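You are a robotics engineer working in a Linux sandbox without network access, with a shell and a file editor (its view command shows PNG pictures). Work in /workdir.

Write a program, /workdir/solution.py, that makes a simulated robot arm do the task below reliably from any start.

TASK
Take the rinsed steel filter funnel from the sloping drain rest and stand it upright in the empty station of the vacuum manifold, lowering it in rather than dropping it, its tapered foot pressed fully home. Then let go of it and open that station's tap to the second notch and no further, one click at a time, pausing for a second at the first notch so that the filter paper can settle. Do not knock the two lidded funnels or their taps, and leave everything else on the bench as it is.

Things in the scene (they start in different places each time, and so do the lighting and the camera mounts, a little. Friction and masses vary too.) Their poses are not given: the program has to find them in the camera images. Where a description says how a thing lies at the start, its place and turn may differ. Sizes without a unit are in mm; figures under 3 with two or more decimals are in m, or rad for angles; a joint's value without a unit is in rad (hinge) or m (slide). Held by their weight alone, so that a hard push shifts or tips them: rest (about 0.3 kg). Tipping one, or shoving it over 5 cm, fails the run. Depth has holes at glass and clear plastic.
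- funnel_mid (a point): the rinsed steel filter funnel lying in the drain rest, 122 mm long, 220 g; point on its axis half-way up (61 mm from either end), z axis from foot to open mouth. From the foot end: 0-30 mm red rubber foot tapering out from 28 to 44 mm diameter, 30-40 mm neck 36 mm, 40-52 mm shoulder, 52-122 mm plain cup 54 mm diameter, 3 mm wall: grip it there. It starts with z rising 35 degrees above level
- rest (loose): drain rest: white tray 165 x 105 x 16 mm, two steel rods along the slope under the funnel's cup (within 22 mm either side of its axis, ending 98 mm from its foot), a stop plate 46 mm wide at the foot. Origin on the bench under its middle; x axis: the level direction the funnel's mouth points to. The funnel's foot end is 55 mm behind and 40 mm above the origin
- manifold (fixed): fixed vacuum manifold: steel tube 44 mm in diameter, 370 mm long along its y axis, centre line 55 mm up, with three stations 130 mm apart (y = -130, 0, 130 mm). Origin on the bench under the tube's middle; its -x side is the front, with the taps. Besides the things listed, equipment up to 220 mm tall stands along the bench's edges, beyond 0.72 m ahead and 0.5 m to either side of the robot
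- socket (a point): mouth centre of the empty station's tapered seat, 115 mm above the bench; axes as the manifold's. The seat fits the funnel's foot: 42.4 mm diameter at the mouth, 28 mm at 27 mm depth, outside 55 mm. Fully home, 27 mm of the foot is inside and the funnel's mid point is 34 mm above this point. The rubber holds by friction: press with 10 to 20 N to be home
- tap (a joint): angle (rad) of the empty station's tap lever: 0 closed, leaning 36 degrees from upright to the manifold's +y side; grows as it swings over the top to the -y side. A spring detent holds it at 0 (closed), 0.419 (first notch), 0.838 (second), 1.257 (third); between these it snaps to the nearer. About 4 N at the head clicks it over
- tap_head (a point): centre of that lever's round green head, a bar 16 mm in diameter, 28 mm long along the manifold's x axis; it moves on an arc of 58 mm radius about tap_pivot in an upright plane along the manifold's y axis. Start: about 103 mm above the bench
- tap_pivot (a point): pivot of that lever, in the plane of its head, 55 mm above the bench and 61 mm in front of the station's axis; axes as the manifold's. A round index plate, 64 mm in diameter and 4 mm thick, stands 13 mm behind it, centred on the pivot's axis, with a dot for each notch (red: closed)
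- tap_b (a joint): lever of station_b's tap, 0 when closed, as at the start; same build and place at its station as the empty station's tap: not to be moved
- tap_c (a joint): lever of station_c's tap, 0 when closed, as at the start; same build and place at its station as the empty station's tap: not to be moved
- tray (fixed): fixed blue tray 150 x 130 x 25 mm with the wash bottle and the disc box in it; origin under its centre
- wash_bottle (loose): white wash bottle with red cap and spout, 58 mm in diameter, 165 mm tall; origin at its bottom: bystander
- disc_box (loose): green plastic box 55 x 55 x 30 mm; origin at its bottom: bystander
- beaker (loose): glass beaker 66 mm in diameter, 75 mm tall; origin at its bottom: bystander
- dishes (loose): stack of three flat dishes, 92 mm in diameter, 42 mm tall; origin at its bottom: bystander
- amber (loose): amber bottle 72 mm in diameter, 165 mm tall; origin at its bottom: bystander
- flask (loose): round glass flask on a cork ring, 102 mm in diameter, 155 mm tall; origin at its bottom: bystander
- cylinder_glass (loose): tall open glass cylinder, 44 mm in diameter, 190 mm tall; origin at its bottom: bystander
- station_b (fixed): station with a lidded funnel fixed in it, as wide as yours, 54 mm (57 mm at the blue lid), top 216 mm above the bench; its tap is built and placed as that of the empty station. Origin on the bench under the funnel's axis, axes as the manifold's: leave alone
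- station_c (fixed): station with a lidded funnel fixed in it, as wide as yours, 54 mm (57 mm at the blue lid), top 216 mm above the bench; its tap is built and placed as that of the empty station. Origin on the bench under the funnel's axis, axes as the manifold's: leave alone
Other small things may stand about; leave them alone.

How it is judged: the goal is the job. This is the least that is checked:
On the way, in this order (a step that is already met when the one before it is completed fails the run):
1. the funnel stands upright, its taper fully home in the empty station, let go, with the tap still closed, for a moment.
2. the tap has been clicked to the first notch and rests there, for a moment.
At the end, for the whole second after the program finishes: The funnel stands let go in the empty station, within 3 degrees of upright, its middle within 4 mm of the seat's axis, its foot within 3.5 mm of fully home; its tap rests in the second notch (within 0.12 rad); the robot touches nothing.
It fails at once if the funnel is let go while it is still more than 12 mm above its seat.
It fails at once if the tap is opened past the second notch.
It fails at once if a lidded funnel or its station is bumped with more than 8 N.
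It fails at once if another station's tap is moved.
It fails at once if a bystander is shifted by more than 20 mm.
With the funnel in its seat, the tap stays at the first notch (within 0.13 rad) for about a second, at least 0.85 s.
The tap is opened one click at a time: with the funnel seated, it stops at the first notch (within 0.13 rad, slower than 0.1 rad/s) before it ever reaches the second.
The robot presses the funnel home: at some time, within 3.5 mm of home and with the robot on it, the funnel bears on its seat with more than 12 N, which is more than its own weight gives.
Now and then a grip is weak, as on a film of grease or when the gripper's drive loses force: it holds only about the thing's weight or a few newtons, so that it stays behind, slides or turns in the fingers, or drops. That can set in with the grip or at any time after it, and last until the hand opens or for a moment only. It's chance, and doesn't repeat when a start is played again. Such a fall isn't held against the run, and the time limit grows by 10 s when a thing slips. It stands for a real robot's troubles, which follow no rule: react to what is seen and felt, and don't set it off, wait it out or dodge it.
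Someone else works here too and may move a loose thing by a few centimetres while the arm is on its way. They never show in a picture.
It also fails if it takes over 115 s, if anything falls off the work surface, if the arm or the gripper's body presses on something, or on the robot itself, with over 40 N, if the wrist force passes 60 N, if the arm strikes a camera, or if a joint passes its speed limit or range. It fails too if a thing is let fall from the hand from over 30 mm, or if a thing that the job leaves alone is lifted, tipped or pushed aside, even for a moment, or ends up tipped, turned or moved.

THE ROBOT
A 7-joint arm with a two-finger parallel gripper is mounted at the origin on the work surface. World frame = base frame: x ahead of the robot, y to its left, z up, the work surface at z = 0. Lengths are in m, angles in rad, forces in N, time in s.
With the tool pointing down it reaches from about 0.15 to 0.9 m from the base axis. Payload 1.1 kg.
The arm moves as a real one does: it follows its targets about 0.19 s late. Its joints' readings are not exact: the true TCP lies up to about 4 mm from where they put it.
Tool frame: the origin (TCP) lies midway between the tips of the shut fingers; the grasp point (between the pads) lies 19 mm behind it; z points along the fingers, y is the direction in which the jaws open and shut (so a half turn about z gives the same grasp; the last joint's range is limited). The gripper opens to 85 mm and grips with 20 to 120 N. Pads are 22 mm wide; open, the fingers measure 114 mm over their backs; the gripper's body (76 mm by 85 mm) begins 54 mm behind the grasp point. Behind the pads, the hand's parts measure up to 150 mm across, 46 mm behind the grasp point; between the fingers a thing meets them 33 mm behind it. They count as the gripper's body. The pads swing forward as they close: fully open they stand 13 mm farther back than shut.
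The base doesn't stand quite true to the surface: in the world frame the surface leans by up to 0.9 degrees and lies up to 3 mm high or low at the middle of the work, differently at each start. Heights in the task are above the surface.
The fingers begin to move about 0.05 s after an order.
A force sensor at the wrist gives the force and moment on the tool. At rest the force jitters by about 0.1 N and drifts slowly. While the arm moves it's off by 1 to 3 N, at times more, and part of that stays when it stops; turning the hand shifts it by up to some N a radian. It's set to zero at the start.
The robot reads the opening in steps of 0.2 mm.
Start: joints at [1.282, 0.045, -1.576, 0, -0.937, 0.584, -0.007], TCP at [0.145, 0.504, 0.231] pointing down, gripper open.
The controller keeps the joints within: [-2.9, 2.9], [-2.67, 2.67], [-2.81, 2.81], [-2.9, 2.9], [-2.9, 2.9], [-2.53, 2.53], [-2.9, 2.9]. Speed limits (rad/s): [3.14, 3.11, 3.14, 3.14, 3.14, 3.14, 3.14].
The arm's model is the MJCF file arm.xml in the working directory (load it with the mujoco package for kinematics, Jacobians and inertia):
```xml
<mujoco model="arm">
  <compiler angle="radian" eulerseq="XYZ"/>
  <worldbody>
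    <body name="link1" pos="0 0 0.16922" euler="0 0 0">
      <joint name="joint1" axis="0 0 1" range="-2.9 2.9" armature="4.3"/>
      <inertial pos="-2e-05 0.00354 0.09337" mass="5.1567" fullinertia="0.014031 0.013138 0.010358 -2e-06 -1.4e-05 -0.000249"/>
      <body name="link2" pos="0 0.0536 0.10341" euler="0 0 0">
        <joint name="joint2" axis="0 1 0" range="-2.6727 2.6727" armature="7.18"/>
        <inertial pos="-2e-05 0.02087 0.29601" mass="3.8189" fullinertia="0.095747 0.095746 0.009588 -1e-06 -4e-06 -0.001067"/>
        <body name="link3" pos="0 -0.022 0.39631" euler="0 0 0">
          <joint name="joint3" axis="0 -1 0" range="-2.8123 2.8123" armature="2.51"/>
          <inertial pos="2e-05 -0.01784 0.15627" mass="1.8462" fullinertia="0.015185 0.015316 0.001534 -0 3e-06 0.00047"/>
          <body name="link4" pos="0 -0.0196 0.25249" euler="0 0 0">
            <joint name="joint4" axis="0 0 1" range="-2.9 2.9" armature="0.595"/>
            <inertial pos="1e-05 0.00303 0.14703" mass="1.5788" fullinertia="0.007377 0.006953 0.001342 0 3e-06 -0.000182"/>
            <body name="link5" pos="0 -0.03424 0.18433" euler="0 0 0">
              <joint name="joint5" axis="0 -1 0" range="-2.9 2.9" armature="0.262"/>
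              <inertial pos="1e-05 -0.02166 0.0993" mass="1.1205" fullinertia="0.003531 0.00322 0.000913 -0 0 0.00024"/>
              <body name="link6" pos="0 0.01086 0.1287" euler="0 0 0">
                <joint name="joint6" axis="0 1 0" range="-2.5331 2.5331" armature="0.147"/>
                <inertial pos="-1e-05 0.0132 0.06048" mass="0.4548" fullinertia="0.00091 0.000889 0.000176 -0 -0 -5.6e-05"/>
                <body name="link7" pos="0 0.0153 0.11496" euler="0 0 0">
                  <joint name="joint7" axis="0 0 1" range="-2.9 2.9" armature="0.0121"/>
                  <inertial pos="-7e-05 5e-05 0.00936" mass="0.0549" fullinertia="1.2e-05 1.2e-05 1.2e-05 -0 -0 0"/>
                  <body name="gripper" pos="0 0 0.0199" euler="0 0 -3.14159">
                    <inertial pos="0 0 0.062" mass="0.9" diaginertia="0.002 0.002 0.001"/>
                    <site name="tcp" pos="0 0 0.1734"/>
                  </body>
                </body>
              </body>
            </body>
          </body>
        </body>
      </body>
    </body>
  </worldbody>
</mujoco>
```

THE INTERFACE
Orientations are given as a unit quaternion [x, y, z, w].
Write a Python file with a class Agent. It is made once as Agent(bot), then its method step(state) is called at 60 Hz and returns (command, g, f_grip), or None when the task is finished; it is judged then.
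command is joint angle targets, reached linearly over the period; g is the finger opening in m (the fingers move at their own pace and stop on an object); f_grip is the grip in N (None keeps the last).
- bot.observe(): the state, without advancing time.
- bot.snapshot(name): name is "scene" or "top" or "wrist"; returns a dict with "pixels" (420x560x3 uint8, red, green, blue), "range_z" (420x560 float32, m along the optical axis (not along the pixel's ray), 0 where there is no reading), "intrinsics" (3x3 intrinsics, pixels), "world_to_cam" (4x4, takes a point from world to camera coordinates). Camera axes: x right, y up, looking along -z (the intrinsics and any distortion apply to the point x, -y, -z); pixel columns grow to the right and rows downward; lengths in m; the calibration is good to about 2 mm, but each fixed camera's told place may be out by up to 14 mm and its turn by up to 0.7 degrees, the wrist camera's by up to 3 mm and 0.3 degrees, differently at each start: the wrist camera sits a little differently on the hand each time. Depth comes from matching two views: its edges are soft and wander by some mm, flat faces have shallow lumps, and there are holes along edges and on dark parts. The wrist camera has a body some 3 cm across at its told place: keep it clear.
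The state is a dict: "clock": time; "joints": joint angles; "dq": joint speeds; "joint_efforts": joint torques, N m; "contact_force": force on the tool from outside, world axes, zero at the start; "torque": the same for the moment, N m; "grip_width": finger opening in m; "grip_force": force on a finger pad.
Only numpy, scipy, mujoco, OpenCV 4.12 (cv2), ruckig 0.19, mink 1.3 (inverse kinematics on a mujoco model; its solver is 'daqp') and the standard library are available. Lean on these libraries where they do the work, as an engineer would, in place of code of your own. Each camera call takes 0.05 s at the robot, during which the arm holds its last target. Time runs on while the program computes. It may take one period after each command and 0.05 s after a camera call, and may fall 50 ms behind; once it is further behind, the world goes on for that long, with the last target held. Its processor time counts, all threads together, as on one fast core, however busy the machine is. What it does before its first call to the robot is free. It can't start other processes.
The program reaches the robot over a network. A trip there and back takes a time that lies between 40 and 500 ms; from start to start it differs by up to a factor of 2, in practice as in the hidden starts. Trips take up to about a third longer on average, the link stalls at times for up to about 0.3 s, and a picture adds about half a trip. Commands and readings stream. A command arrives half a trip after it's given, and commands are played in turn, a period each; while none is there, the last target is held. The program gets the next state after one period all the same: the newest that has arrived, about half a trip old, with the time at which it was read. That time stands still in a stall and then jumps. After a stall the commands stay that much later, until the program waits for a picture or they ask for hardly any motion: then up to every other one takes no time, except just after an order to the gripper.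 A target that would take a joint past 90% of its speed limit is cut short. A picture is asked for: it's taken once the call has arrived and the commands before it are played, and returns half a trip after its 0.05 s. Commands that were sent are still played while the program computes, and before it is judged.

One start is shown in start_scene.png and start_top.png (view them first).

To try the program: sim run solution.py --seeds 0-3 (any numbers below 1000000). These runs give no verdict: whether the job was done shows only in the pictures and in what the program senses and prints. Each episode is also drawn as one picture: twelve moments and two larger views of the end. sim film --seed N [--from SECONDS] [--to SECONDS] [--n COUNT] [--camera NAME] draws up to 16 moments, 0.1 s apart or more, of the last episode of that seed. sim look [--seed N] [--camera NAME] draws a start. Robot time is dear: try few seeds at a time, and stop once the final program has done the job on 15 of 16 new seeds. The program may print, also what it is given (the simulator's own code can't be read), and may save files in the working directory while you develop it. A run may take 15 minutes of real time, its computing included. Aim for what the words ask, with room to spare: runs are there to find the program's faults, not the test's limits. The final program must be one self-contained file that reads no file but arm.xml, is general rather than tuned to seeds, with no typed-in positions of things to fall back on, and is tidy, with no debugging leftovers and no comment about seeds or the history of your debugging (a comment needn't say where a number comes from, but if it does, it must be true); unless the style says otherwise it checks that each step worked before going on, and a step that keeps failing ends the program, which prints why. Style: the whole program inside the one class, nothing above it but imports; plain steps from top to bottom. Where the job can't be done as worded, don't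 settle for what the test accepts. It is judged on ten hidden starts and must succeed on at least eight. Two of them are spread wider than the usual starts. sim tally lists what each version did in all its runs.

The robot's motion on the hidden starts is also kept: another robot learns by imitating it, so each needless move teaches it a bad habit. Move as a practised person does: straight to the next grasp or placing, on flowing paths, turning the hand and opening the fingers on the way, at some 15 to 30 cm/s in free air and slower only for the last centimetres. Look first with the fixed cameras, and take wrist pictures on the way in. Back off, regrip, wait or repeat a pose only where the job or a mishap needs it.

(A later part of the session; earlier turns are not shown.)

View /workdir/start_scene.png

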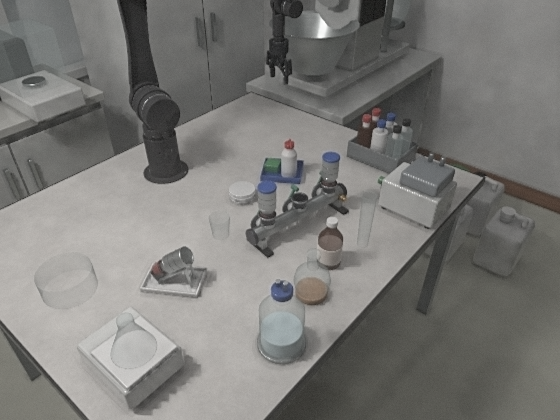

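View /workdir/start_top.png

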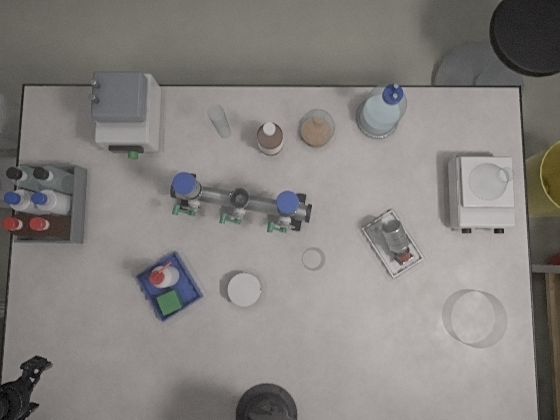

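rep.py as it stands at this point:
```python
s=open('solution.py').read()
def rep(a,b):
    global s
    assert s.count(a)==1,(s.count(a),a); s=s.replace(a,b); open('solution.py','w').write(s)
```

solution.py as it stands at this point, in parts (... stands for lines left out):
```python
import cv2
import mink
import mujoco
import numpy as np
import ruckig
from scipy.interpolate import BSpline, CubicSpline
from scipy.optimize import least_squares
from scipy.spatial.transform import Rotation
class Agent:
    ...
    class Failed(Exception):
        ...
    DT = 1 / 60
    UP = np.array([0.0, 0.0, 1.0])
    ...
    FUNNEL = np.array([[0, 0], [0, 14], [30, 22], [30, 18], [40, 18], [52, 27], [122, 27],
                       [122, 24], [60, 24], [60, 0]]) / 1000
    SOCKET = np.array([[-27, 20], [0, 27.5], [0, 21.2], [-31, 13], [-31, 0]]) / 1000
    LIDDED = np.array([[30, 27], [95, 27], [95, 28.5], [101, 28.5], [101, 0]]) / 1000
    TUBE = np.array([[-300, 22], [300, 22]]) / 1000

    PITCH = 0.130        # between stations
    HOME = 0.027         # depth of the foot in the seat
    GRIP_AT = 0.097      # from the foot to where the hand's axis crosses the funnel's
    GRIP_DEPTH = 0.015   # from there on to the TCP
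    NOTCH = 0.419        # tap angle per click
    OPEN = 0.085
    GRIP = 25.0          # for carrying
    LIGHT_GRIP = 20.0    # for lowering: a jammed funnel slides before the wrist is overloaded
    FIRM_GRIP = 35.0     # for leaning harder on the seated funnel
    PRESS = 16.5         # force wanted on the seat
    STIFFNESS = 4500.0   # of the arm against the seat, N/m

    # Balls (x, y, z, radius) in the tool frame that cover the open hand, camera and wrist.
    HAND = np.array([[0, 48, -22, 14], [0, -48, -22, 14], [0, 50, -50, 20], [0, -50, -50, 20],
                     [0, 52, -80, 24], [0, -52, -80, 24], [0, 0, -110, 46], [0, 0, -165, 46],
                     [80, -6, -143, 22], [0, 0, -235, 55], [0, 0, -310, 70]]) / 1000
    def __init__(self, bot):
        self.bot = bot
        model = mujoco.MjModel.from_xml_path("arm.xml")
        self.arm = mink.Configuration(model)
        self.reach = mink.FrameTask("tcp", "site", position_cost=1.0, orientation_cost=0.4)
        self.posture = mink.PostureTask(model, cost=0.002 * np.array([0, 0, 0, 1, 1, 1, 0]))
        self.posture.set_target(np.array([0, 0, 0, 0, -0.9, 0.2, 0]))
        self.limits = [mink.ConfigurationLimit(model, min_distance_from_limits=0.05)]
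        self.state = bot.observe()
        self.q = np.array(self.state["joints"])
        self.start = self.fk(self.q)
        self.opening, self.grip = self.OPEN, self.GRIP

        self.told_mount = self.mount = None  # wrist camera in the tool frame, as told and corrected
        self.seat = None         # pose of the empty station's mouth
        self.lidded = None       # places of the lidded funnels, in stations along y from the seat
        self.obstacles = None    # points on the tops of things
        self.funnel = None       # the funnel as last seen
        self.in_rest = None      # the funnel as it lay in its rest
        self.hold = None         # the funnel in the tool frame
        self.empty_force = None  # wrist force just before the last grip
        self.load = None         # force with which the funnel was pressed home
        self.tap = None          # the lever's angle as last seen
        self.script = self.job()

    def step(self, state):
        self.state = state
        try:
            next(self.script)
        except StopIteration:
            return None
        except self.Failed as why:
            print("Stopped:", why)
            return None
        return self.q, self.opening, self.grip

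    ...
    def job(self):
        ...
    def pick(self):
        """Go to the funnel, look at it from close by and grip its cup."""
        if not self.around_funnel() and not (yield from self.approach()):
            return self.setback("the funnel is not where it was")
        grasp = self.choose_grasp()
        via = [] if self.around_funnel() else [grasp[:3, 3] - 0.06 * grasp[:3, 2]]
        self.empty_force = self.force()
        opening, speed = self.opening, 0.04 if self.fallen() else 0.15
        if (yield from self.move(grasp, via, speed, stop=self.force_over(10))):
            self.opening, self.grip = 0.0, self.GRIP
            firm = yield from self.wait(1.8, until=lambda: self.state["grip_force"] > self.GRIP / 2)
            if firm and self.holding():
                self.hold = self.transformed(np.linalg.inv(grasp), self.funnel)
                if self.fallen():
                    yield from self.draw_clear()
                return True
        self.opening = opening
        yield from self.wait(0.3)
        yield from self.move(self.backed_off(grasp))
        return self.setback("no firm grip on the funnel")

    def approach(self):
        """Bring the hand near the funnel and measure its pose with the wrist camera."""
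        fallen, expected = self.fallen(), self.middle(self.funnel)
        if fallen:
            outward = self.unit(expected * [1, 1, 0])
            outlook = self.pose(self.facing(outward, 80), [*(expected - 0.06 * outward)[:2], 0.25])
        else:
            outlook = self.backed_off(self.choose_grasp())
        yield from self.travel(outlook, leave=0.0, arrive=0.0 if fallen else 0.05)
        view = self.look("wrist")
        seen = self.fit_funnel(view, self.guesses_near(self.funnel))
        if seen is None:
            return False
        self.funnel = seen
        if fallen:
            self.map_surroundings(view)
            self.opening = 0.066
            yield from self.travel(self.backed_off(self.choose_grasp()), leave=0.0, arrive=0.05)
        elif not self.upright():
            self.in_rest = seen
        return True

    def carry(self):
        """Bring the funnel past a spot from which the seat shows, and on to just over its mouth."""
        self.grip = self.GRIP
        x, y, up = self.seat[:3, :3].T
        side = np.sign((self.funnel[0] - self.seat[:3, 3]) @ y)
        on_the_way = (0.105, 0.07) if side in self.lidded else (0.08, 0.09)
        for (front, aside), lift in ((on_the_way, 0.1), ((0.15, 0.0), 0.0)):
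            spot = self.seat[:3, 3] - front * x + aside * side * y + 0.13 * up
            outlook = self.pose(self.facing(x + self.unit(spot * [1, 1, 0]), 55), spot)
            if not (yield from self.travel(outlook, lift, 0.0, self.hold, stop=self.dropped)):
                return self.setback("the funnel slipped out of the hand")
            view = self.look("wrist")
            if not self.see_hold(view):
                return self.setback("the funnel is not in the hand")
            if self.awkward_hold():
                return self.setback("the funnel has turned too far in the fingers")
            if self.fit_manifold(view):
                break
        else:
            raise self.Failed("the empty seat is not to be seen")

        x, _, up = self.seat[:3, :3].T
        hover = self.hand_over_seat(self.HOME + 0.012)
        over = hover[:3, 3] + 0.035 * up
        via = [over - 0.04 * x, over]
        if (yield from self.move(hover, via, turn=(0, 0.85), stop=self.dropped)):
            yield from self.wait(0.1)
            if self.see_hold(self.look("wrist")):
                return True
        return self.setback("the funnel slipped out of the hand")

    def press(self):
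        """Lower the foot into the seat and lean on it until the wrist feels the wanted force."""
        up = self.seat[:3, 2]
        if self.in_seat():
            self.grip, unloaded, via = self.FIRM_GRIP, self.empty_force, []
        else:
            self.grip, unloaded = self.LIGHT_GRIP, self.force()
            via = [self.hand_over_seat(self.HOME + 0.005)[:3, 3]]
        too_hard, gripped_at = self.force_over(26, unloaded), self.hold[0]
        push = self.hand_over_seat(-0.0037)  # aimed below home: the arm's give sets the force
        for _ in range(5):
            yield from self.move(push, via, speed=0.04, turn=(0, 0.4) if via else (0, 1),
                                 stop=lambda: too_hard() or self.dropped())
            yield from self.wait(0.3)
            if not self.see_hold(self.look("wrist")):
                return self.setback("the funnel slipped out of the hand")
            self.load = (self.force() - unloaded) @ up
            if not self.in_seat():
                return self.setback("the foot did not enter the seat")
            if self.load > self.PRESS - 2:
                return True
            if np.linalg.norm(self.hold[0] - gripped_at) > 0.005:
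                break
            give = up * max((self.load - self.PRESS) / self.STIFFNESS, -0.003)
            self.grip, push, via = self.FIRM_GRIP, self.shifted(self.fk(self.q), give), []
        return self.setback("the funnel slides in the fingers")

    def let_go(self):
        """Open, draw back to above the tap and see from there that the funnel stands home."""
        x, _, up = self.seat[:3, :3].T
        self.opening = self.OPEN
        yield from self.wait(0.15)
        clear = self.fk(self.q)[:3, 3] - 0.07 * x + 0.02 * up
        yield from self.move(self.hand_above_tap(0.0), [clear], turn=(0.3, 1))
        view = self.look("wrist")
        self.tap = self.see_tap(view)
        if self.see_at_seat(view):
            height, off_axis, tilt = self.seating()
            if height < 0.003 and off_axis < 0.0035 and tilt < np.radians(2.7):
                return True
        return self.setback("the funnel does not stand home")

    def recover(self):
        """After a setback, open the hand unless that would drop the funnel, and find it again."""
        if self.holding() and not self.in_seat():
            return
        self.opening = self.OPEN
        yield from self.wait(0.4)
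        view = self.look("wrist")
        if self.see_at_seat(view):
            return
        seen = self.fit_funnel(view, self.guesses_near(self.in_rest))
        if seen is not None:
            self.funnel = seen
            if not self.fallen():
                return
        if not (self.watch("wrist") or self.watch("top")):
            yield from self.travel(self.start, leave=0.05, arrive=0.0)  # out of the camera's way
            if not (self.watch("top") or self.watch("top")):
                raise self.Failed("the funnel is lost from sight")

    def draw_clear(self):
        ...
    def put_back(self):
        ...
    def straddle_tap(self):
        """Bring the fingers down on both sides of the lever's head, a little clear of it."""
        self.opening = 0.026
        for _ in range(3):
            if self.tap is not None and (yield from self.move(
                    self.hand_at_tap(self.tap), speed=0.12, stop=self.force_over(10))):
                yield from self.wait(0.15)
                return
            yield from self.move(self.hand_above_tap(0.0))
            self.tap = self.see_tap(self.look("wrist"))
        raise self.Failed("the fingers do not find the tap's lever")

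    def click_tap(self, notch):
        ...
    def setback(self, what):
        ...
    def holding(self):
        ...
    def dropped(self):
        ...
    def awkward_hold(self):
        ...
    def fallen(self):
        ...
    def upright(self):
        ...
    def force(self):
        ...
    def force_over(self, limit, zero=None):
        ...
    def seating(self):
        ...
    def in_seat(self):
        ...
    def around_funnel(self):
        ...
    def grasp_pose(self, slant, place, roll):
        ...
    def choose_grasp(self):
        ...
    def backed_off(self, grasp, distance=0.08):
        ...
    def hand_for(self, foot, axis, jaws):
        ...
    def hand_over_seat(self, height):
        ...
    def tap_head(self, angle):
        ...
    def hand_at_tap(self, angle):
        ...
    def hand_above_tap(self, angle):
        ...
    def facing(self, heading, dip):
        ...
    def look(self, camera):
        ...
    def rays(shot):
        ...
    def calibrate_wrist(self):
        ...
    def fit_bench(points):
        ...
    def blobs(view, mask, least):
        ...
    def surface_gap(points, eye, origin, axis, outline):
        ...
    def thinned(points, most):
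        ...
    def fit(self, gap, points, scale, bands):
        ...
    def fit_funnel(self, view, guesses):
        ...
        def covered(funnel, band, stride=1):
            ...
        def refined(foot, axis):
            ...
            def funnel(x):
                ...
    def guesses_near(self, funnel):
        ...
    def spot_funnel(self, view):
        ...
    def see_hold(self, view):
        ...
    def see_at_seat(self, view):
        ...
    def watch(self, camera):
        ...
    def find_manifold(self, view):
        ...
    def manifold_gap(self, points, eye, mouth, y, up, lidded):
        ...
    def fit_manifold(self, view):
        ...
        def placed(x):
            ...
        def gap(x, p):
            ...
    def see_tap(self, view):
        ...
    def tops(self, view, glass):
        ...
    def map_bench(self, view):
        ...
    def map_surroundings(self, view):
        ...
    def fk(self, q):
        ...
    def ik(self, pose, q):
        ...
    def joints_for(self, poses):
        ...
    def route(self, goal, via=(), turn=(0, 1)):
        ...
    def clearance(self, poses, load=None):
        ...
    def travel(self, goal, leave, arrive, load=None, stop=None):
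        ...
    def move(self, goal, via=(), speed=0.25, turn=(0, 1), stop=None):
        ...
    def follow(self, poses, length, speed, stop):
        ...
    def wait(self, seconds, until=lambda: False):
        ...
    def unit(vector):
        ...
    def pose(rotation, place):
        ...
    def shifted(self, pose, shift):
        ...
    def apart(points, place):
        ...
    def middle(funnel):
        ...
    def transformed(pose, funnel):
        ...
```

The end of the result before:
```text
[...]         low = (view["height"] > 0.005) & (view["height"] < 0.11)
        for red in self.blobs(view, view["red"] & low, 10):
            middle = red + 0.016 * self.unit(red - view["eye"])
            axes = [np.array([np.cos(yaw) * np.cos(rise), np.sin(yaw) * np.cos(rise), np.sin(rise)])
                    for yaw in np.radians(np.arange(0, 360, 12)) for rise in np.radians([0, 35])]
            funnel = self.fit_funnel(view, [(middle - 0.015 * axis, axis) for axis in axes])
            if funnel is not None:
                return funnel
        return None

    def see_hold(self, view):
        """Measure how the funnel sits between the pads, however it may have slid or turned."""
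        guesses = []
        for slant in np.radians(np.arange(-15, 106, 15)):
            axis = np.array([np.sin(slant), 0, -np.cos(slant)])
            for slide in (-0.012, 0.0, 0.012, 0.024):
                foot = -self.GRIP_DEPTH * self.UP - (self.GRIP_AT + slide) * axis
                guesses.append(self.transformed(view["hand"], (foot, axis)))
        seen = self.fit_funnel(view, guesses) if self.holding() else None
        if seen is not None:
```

```bash
cd /workdir; python - <<'E'
import rep as R,re
from rep import rep
def cut(a,b): return R.s[R.s.index(a):R.s.index(b)]
rep(cut("    GRIP = 25.0 ","    PRESS ="),"    GRIP = 25.0\n")
rep("return self.q, self.opening, self.grip","return self.q, self.opening, self.GRIP")
rep("self.opening, self.grip = self.OPEN, self.GRIP","self.opening = self.OPEN")
rep("self.opening, self.grip = 0.0, self.GRIP","self.opening = 0.0")
rep("        self.grip = self.GRIP\n","")
rep("self.HOME + 0.012","self.HOME + 0.006")
rep("over = hover[:3, 3] + 0.035 * up","over = hover[:3, 3] + 0.04 * up")
rep(cut("        if self.in_seat():\n            self.grip","            yield from self.wait(0.3)\n            if not self.see_hold"),'''        if self.in_seat():
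            unloaded, via = self.empty_force, []
        else:
            unloaded, via = self.force(), [self.hand_over_seat(self.HOME)[:3, 3]]
        gripped_at = self.hold[0]
        push = self.hand_over_seat(-0.0037)  # aimed below home: the arm's give sets the force

        def blocked():
            early = (self.fk(self.state["joints"]) - push)[:3, 3] @ up > 0.012
            return self.dropped() or np.linalg.norm(self.force() - unloaded) > (6 if early else 28)

        for _ in range(5):
            # Slowly, because a touch is heard of only after the link's delay.
            if not (yield from self.move(push, via, speed=0.022, turn=(0, 0.4), stop=blocked)):
                yield from self.move(self.fk(self.state["joints"]))
''')
rep("self.grip, push, via = self.FIRM_GRIP, self.shifted","push, via = self.shifted")
E
grep -n "self.grip\b" solution.py
mkf(){ (cat solution.py devtail.py diag.py; echo "WHERE,TICK,LAST,WIDTH=$2"; cat fault.py) > $1; }
mv data/r_* old; mkf ff.py "'press',8,8,0.057"; sim run ff.py --seeds 64-65 | grep -v drawn
```

```text
seed 64: ran (20.16 s, 0.84 s of it while the program computed)
  peaks (forces smoothed over 0.04 s; joint_speed as a share of its limit): {'wrist_N': 33.79, 'joint_speed': 0.28}
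  printed:
     grasp slant 45 roll 0 room 79 mid [0.516 0.331 0.069]
     grasp slant 45 roll 0 room 83 mid [0.508 0.322 0.072]
     hold True 45.3 [  0.6  -0.  -13.9] F [-0.7 -0.1 -3.5]
     seat True [ 0.674 -0.116  0.108] shift [-0.012 -0.01   0.   ] yaw -4
     hold True 45.1 [  0.5  -0.1 -13.8] F [-0.7  0.5 -3.5]
    FAULT 9.925
     hold True 50.7 [-20.4  -0.2   9. ] F [-6.4  2.7 12.2]
     tap 0.0
     at seat True h 0.1 off 0.6 tilt 0.5
     tap 0.41
     tap 0.83
    Done: pressed with 16 N; the funnel stands 0.1 mm above home, 0.6 mm off the axis and 0.5 degrees off upright; the tap is at 0.83 rad.
    saved data/r_1799215954.758.pkl
seed 65: ran (18.88 s, 0.72 s of it while the program computed)
  peaks (forces smoothed over 0.04 s; joint_speed as a share of its limit): {'wrist_N': 43.35, 'joint_speed': 0.33}
  printed:
     grasp slant 45 roll 0 room 68 mid [0.377 0.402 0.074]
     grasp slant 45 roll 0 room 70 mid [0.371 0.393 0.075]
     hold True 45.1 [ -1.9   0.1 -13.2] F [ 1.1  2.1 -1.7]
     seat True [0.576 0.053 0.114] shift [-0.009 -0.008 -0.   ] yaw -7
     hold True 45.1 [ -2.    0.  -13.1] F [ 1.6  1.8 -2.1]
    FAULT 8.5167
     hold True 49.0 [-25.7   0.2   8.5] F [-2.3 -0.5 15.8]
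     tap -0.01
     at seat True h 0.6 off 0.3 tilt 0.2
     tap 0.4
     tap 0.83
    Done: pressed with 18 N; the funnel stands 0.6 mm above home, 0.3 mm off the axis and 0.2 degrees off upright; the tap is at 0.83 rad.
    saved data/r_1799215957.483.pkl
2 run
```

```bash
cd /workdir; awk 'length>100{print FNR": "length}' solution.py; md5sum solution.py; sim run solution.py --seeds 1000-1007
```

```text
caaa7c5e87fa413a063f88e67b1f05c6  solution.py
seed 1000: ran (20.74 s, 0.63 s of it while the program computed)
  peaks (forces smoothed over 0.04 s; joint_speed as a share of its limit): {'wrist_N': 18.24, 'joint_speed': 0.36}
  printed:
    Done: pressed with 17 N; the funnel stands 0.1 mm above home, 1.1 mm off the axis and 0.4 degrees off upright; the tap is at 0.82 rad.
seed 1001: ran (21.83 s, 0.64 s of it while the program computed)
  peaks (forces smoothed over 0.04 s; joint_speed as a share of its limit): {'wrist_N': 13.37, 'joint_speed': 0.37}
  printed:
    Done: pressed with 15 N; the funnel stands 0.2 mm above home, 0.6 mm off the axis and 0.3 degrees off upright; the tap is at 0.86 rad.
seed 1002: ran (22.87 s, 0.66 s of it while the program computed)
  peaks (forces smoothed over 0.04 s; joint_speed as a share of its limit): {'wrist_N': 19.51, 'joint_speed': 0.41}
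  printed:
    Done: pressed with 18 N; the funnel stands 1.2 mm above home, 1.2 mm off the axis and 0.1 degrees off upright; the tap is at 0.85 rad.
seed 1003: ran (21.02 s, 0.62 s of it while the program computed)
  peaks (forces smoothed over 0.04 s; joint_speed as a share of its limit): {'wrist_N': 19.35, 'joint_speed': 0.44}
  printed:
    Done: pressed with 20 N; the funnel stands 0.4 mm above home, 0.8 mm off the axis and 0.4 degrees off upright; the tap is at 0.84 rad.
seed 1004: ran (20.9 s, 0.65 s of it while the program computed)
  peaks (forces smoothed over 0.04 s; joint_speed as a share of its limit): {'wrist_N': 16.24, 'joint_speed': 0.32}
  printed:
    Done: pressed with 15 N; the funnel stands 0.3 mm above home, 0.5 mm off the axis and 0.3 degrees off upright; the tap is at 0.82 rad.
seed 1005: ran (23.12 s, 0.63 s of it while the program computed)
  peaks (forces smoothed over 0.04 s; joint_speed as a share of its limit): {'wrist_N': 18.63, 'joint_speed': 0.34}
  printed:
    Done: pressed with 17 N; the funnel stands 0.1 mm above home, 0.4 mm off the axis and 0.4 degrees off upright; the tap is at 0.83 rad.
seed 1006: ran (22.83 s, 0.67 s of it while the program computed)
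  peaks (forces smoothed over 0.04 s; joint_speed as a share of its limit): {'wrist_N': 17.16, 'joint_speed': 0.38}
  printed:
    Done: pressed with 16 N; the funnel stands -0.2 mm above home, 1.0 mm off the axis and 0.2 degrees off upright; the tap is at 0.86 rad.
seed 1007: ran (20.99 s, 0.82 s of it while the program computed)
  peaks (forces smoothed over 0.04 s; joint_speed as a share of its limit): {'wrist_N': 16.57, 'joint_speed': 0.46}
  printed:
    Done: pressed with 16 N; the funnel stands -0.1 mm above home, 0.3 mm off the axis and 0.2 degrees off upright; the tap is at 0.84 rad.
seed 1000 drawn, picture: /workdir/pics/film_53_1000.png
seed 1001 drawn, picture: /workdir/pics/film_53_1001.png
seed 1002 drawn, picture: /workdir/pics/film_53_1002.png
seed 1003 drawn, picture: /workdir/pics/film_53_1003.png
seed 1004 drawn, picture: /workdir/pics/film_53_1004.png
seed 1005 drawn, picture: /workdir/pics/film_53_1005.png
seed 1006 drawn, picture: /workdir/pics/film_53_1006.png
seed 1007 drawn, picture: /workdir/pics/film_53_1007.png
8 run
```

```bash
cd /workdir; sim run solution.py --seeds 1008-1015 | grep -v printed; python -c "
import cv2,numpy as np,glob
fs=[sorted(glob.glob(f'pics/film_*_{s}.png'))[-1] for s in range(1000,1016)]
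im=[cv2.resize(cv2.imread(f)[675:],None,fx=.5,fy=.5,interpolation=cv2.INTER_AREA) for f in fs]
cv2.imwrite('m.png',np.vstack([np.hstack(im[i:i+3]+[im[0]*0]*(3-len(im[i:i+3]))) for i in range(0,16,3)]))"
```

View /workdir/m.png

```text
seed 1008: ran (21.27 s, 0.86 s of it while the program computed)
  peaks (forces smoothed over 0.04 s; joint_speed as a share of its limit): {'wrist_N': 18.96, 'joint_speed': 0.29}
    Done: pressed with 17 N; the funnel stands 0.3 mm above home, 0.2 mm off the axis and 0.2 degrees off upright; the tap is at 0.84 rad.
seed 1009: ran (19.22 s, 0.61 s of it while the program computed)
  peaks (forces smoothed over 0.04 s; joint_speed as a share of its limit): {'wrist_N': 19.35, 'joint_speed': 0.41}
    Done: pressed with 18 N; the funnel stands 0.8 mm above home, 0.8 mm off the axis and 0.2 degrees off upright; the tap is at 0.82 rad.
seed 1010: ran (22.95 s, 0.69 s of it while the program computed)
  peaks (forces smoothed over 0.04 s; joint_speed as a share of its limit): {'wrist_N': 25.26, 'joint_speed': 0.38}
    Done: pressed with 22 N; the funnel stands -1.0 mm above home, 0.4 mm off the axis and 0.5 degrees off upright; the tap is at 0.85 rad.
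seed 1011: ran (20.54 s, 0.72 s of it while the program computed)
  peaks (forces smoothed over 0.04 s; joint_speed as a share of its limit): {'wrist_N': 19.18, 'joint_speed': 0.37}
    Done: pressed with 19 N; the funnel stands 0.0 mm above home, 0.2 mm off the axis and 0.3 degrees off upright; the tap is at 0.83 rad.
seed 1012: ran (23.82 s, 0.63 s of it while the program computed)
  peaks (forces smoothed over 0.04 s; joint_speed as a share of its limit): {'wrist_N': 17.64, 'joint_speed': 0.29}
    Done: pressed with 16 N; the funnel stands -0.3 mm above home, 0.6 mm off the axis and 0.1 degrees off upright; the tap is at 0.85 rad.
seed 1013: ran (22.15 s, 0.85 s of it while the program computed)
  peaks (forces smoothed over 0.04 s; joint_speed as a share of its limit): {'wrist_N': 23.51, 'joint_speed': 0.36}
    Done: pressed with 19 N; the funnel stands 0.3 mm above home, 1.4 mm off the axis and 0.3 degrees off upright; the tap is at 0.82 rad.
seed 1014: ran (20.11 s, 0.78 s of it while the program computed)
  peaks (forces smoothed over 0.04 s; joint_speed as a share of its limit): {'wrist_N': 19.19, 'joint_speed': 0.32}
    Done: pressed with 17 N; the funnel stands 0.1 mm above home, 0.6 mm off the axis and 0.5 degrees off upright; the tap is at 0.82 rad.
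seed 1015: ran (22.77 s, 0.66 s of it while the program computed)
  peaks (forces smoothed over 0.04 s; joint_speed as a share of its limit): {'wrist_N': 18.07, 'joint_speed': 0.32}
    Done: pressed with 15 N; the funnel stands 0.4 mm above home, 0.4 mm off the axis and 0.3 degrees off upright; the tap is at 0.82 rad.
seed 1008 drawn, picture: /workdir/pics/film_61_1008.png
seed 1009 drawn, picture: /workdir/pics/film_61_1009.png
seed 1010 drawn, picture: /workdir/pics/film_61_1010.png
seed 1011 drawn, picture: /workdir/pics/film_61_1011.png
seed 1012 drawn, picture: /workdir/pics/film_61_1012.png
seed 1013 drawn, picture: /workdir/pics/film_61_1013.png
seed 1014 drawn, picture: /workdir/pics/film_61_1014.png
seed 1015 drawn, picture: /workdir/pics/film_61_1015.png
8 run
```

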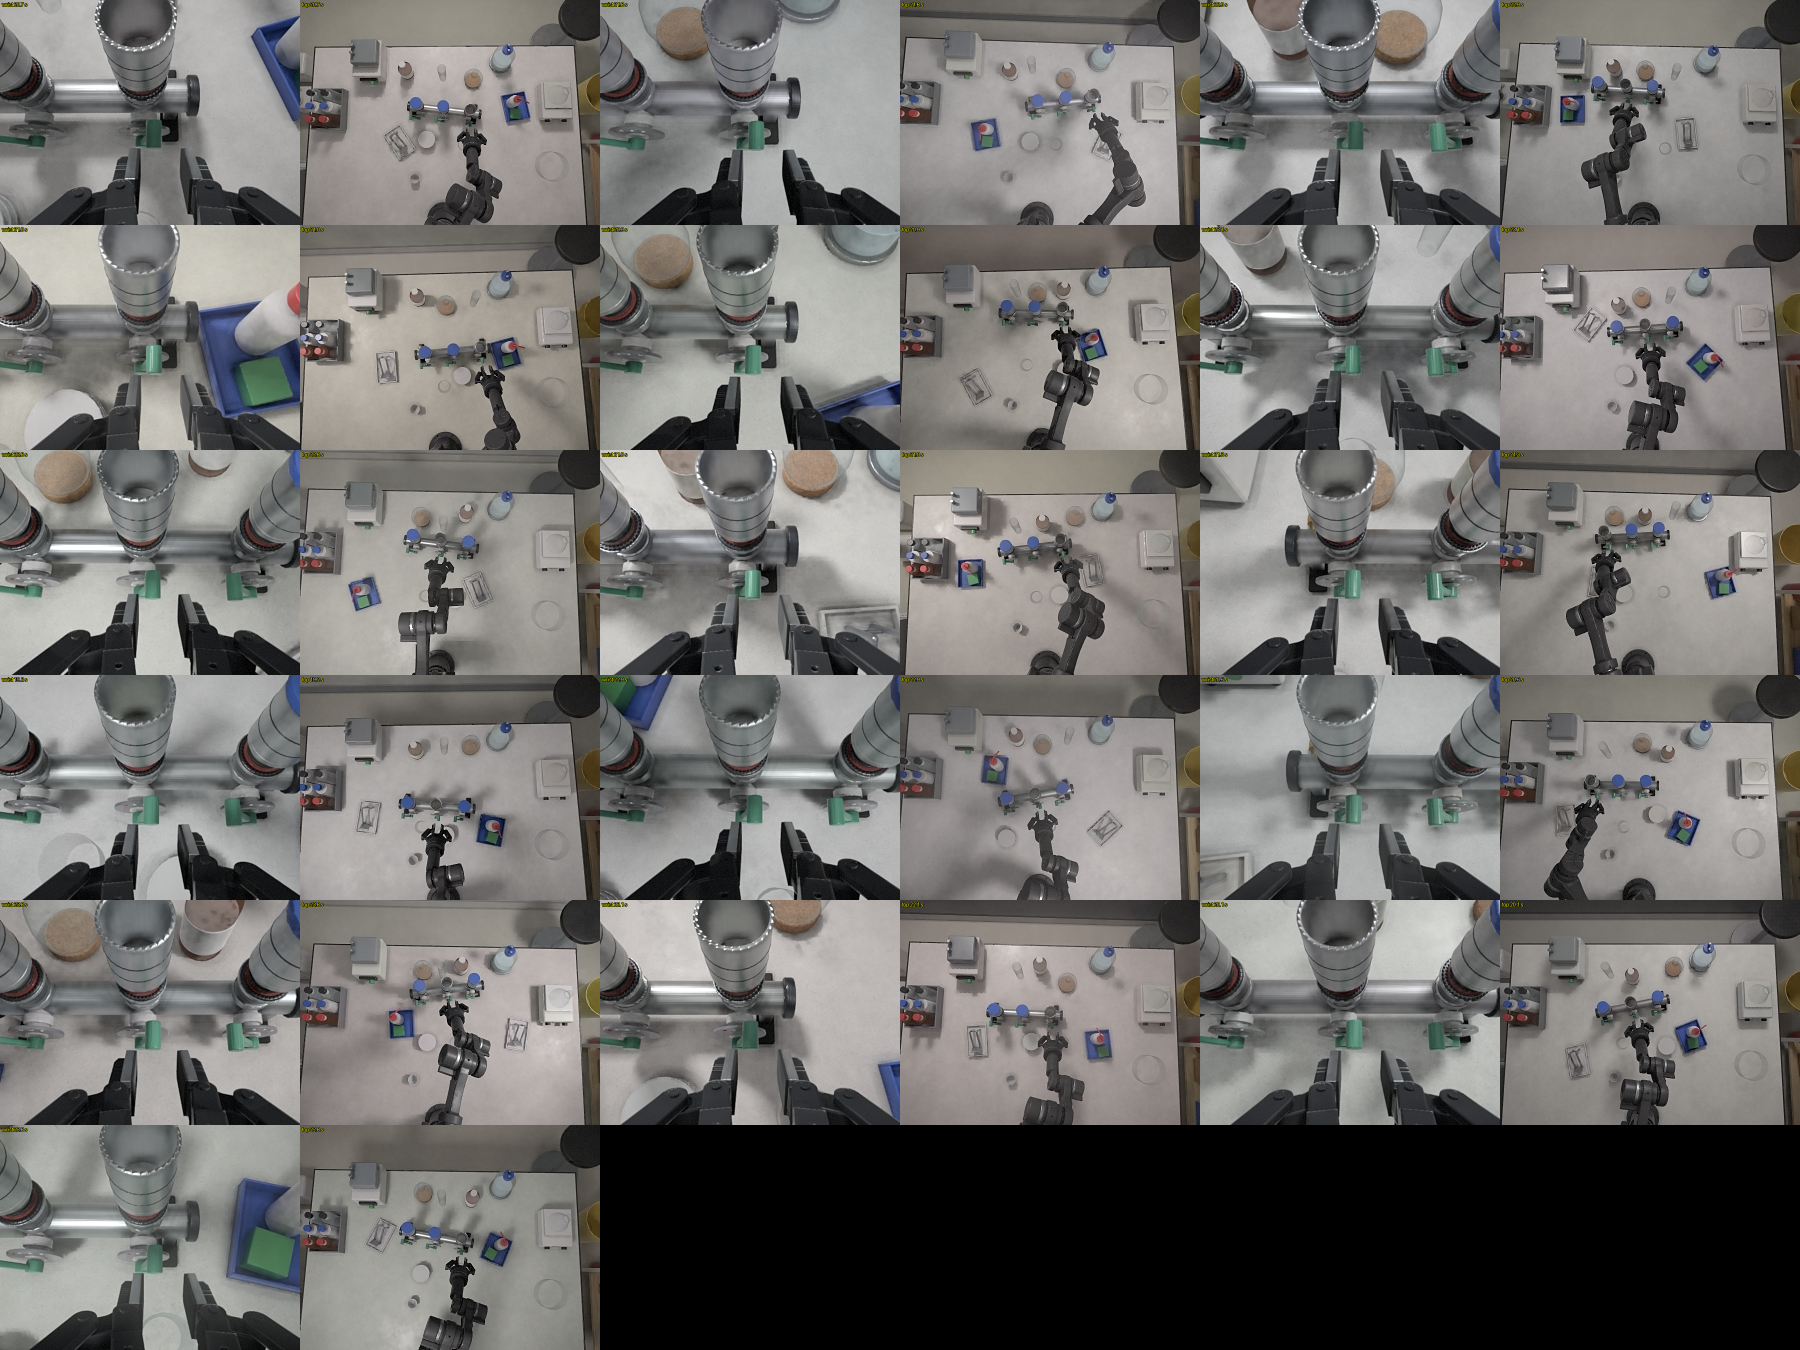

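```bash
cd /workdir; sim film --seed 1004 --from 0 --to 20.9 --n 12 --camera top; sim tally | tail -40; md5sum solution.py; ls -t pics | head -1; cp pics/$(ls -t pics | head -1) m.png
```

View /workdir/m.png

```text
picture: /workdir/pics/part_1_1004.png
versions 1-7: 24 runs
version 8, fb.py: 2 runs, on seeds 16-17; peak wrist force 12 N, highest fall 116 mm, largest shift of a thing to be left alone 47 mm
version 9, fc.py: 1 runs, on seeds 18; peak wrist force 20 N, highest fall 0 mm, largest shift of a thing to be left alone 0 mm
version 10, fb.py: 2 runs, on seeds 16-17; peak wrist force 64 N, highest fall 126 mm, largest shift of a thing to be left alone 38 mm
version 11, fb.py: 2 runs, on seeds 16,19; peak wrist force 19 N, highest fall 104 mm, largest shift of a thing to be left alone 34 mm
version 12, fd.py: 2 runs, on seeds 20-21; peak wrist force 24 N, highest fall 78 mm, largest shift of a thing to be left alone 13 mm
version 13, dev.py: 4 runs, on seeds 38,41,46,50; peak wrist force 22 N, highest fall 0 mm, largest shift of a thing to be left alone 2 mm
version 14, fm.py: 3 runs, on seeds 60-62; peak wrist force 18 N, highest fall 0 mm, largest shift of a thing to be left alone 0 mm
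version 15, fe.py: 1 runs, on seeds 63; peak wrist force 14 N, highest fall 1 mm, largest shift of a thing to be left alone 2 mm
version 16, ff.py: 1 runs, on seeds 64; peak wrist force 56 N, highest fall 26 mm, largest shift of a thing to be left alone 1 mm
version 17, ff.py: 1 runs, on seeds 64; peak wrist force 60 N, highest fall 22 mm, largest shift of a thing to be left alone 1 mm
version 18, ff.py: 2 runs, on seeds 64-65; peak wrist force 43 N, highest fall 21 mm, largest shift of a thing to be left alone 2 mm
version 19, solution.py as it stands: 16 runs, on seeds 1000-1015; peak wrist force 25 N, highest fall 0 mm, largest shift of a thing to be left alone 1 mm
caaa7c5e87fa413a063f88e67b1f05c6  solution.py
part_1_1004.png
```

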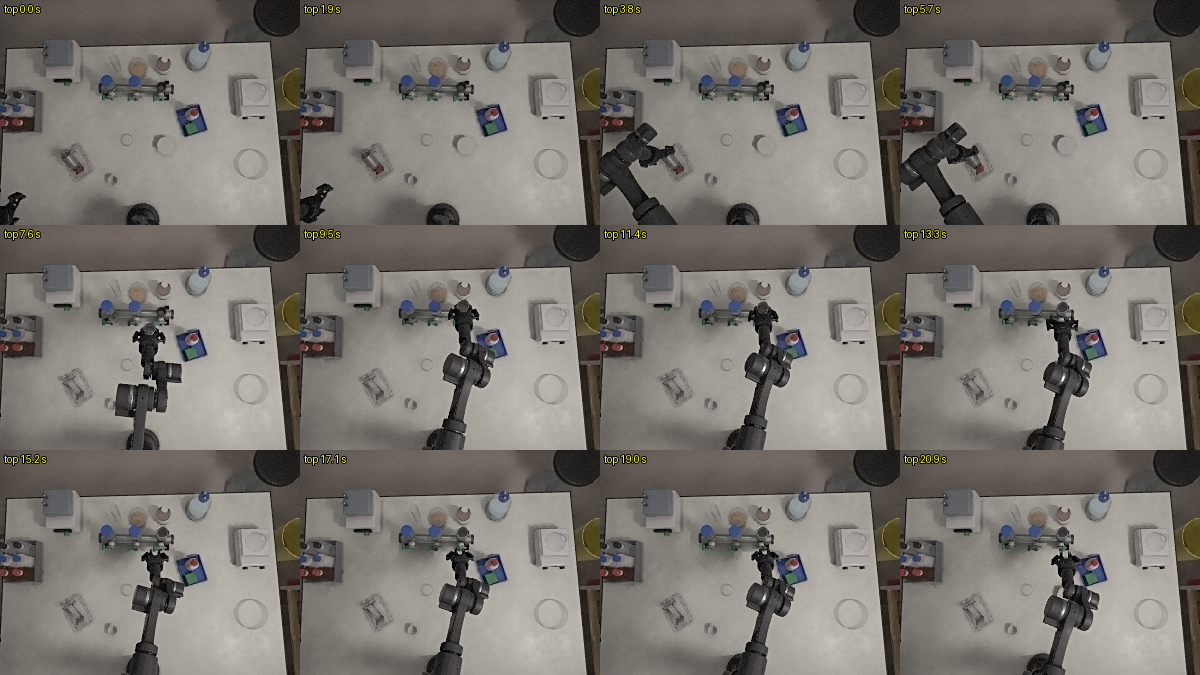

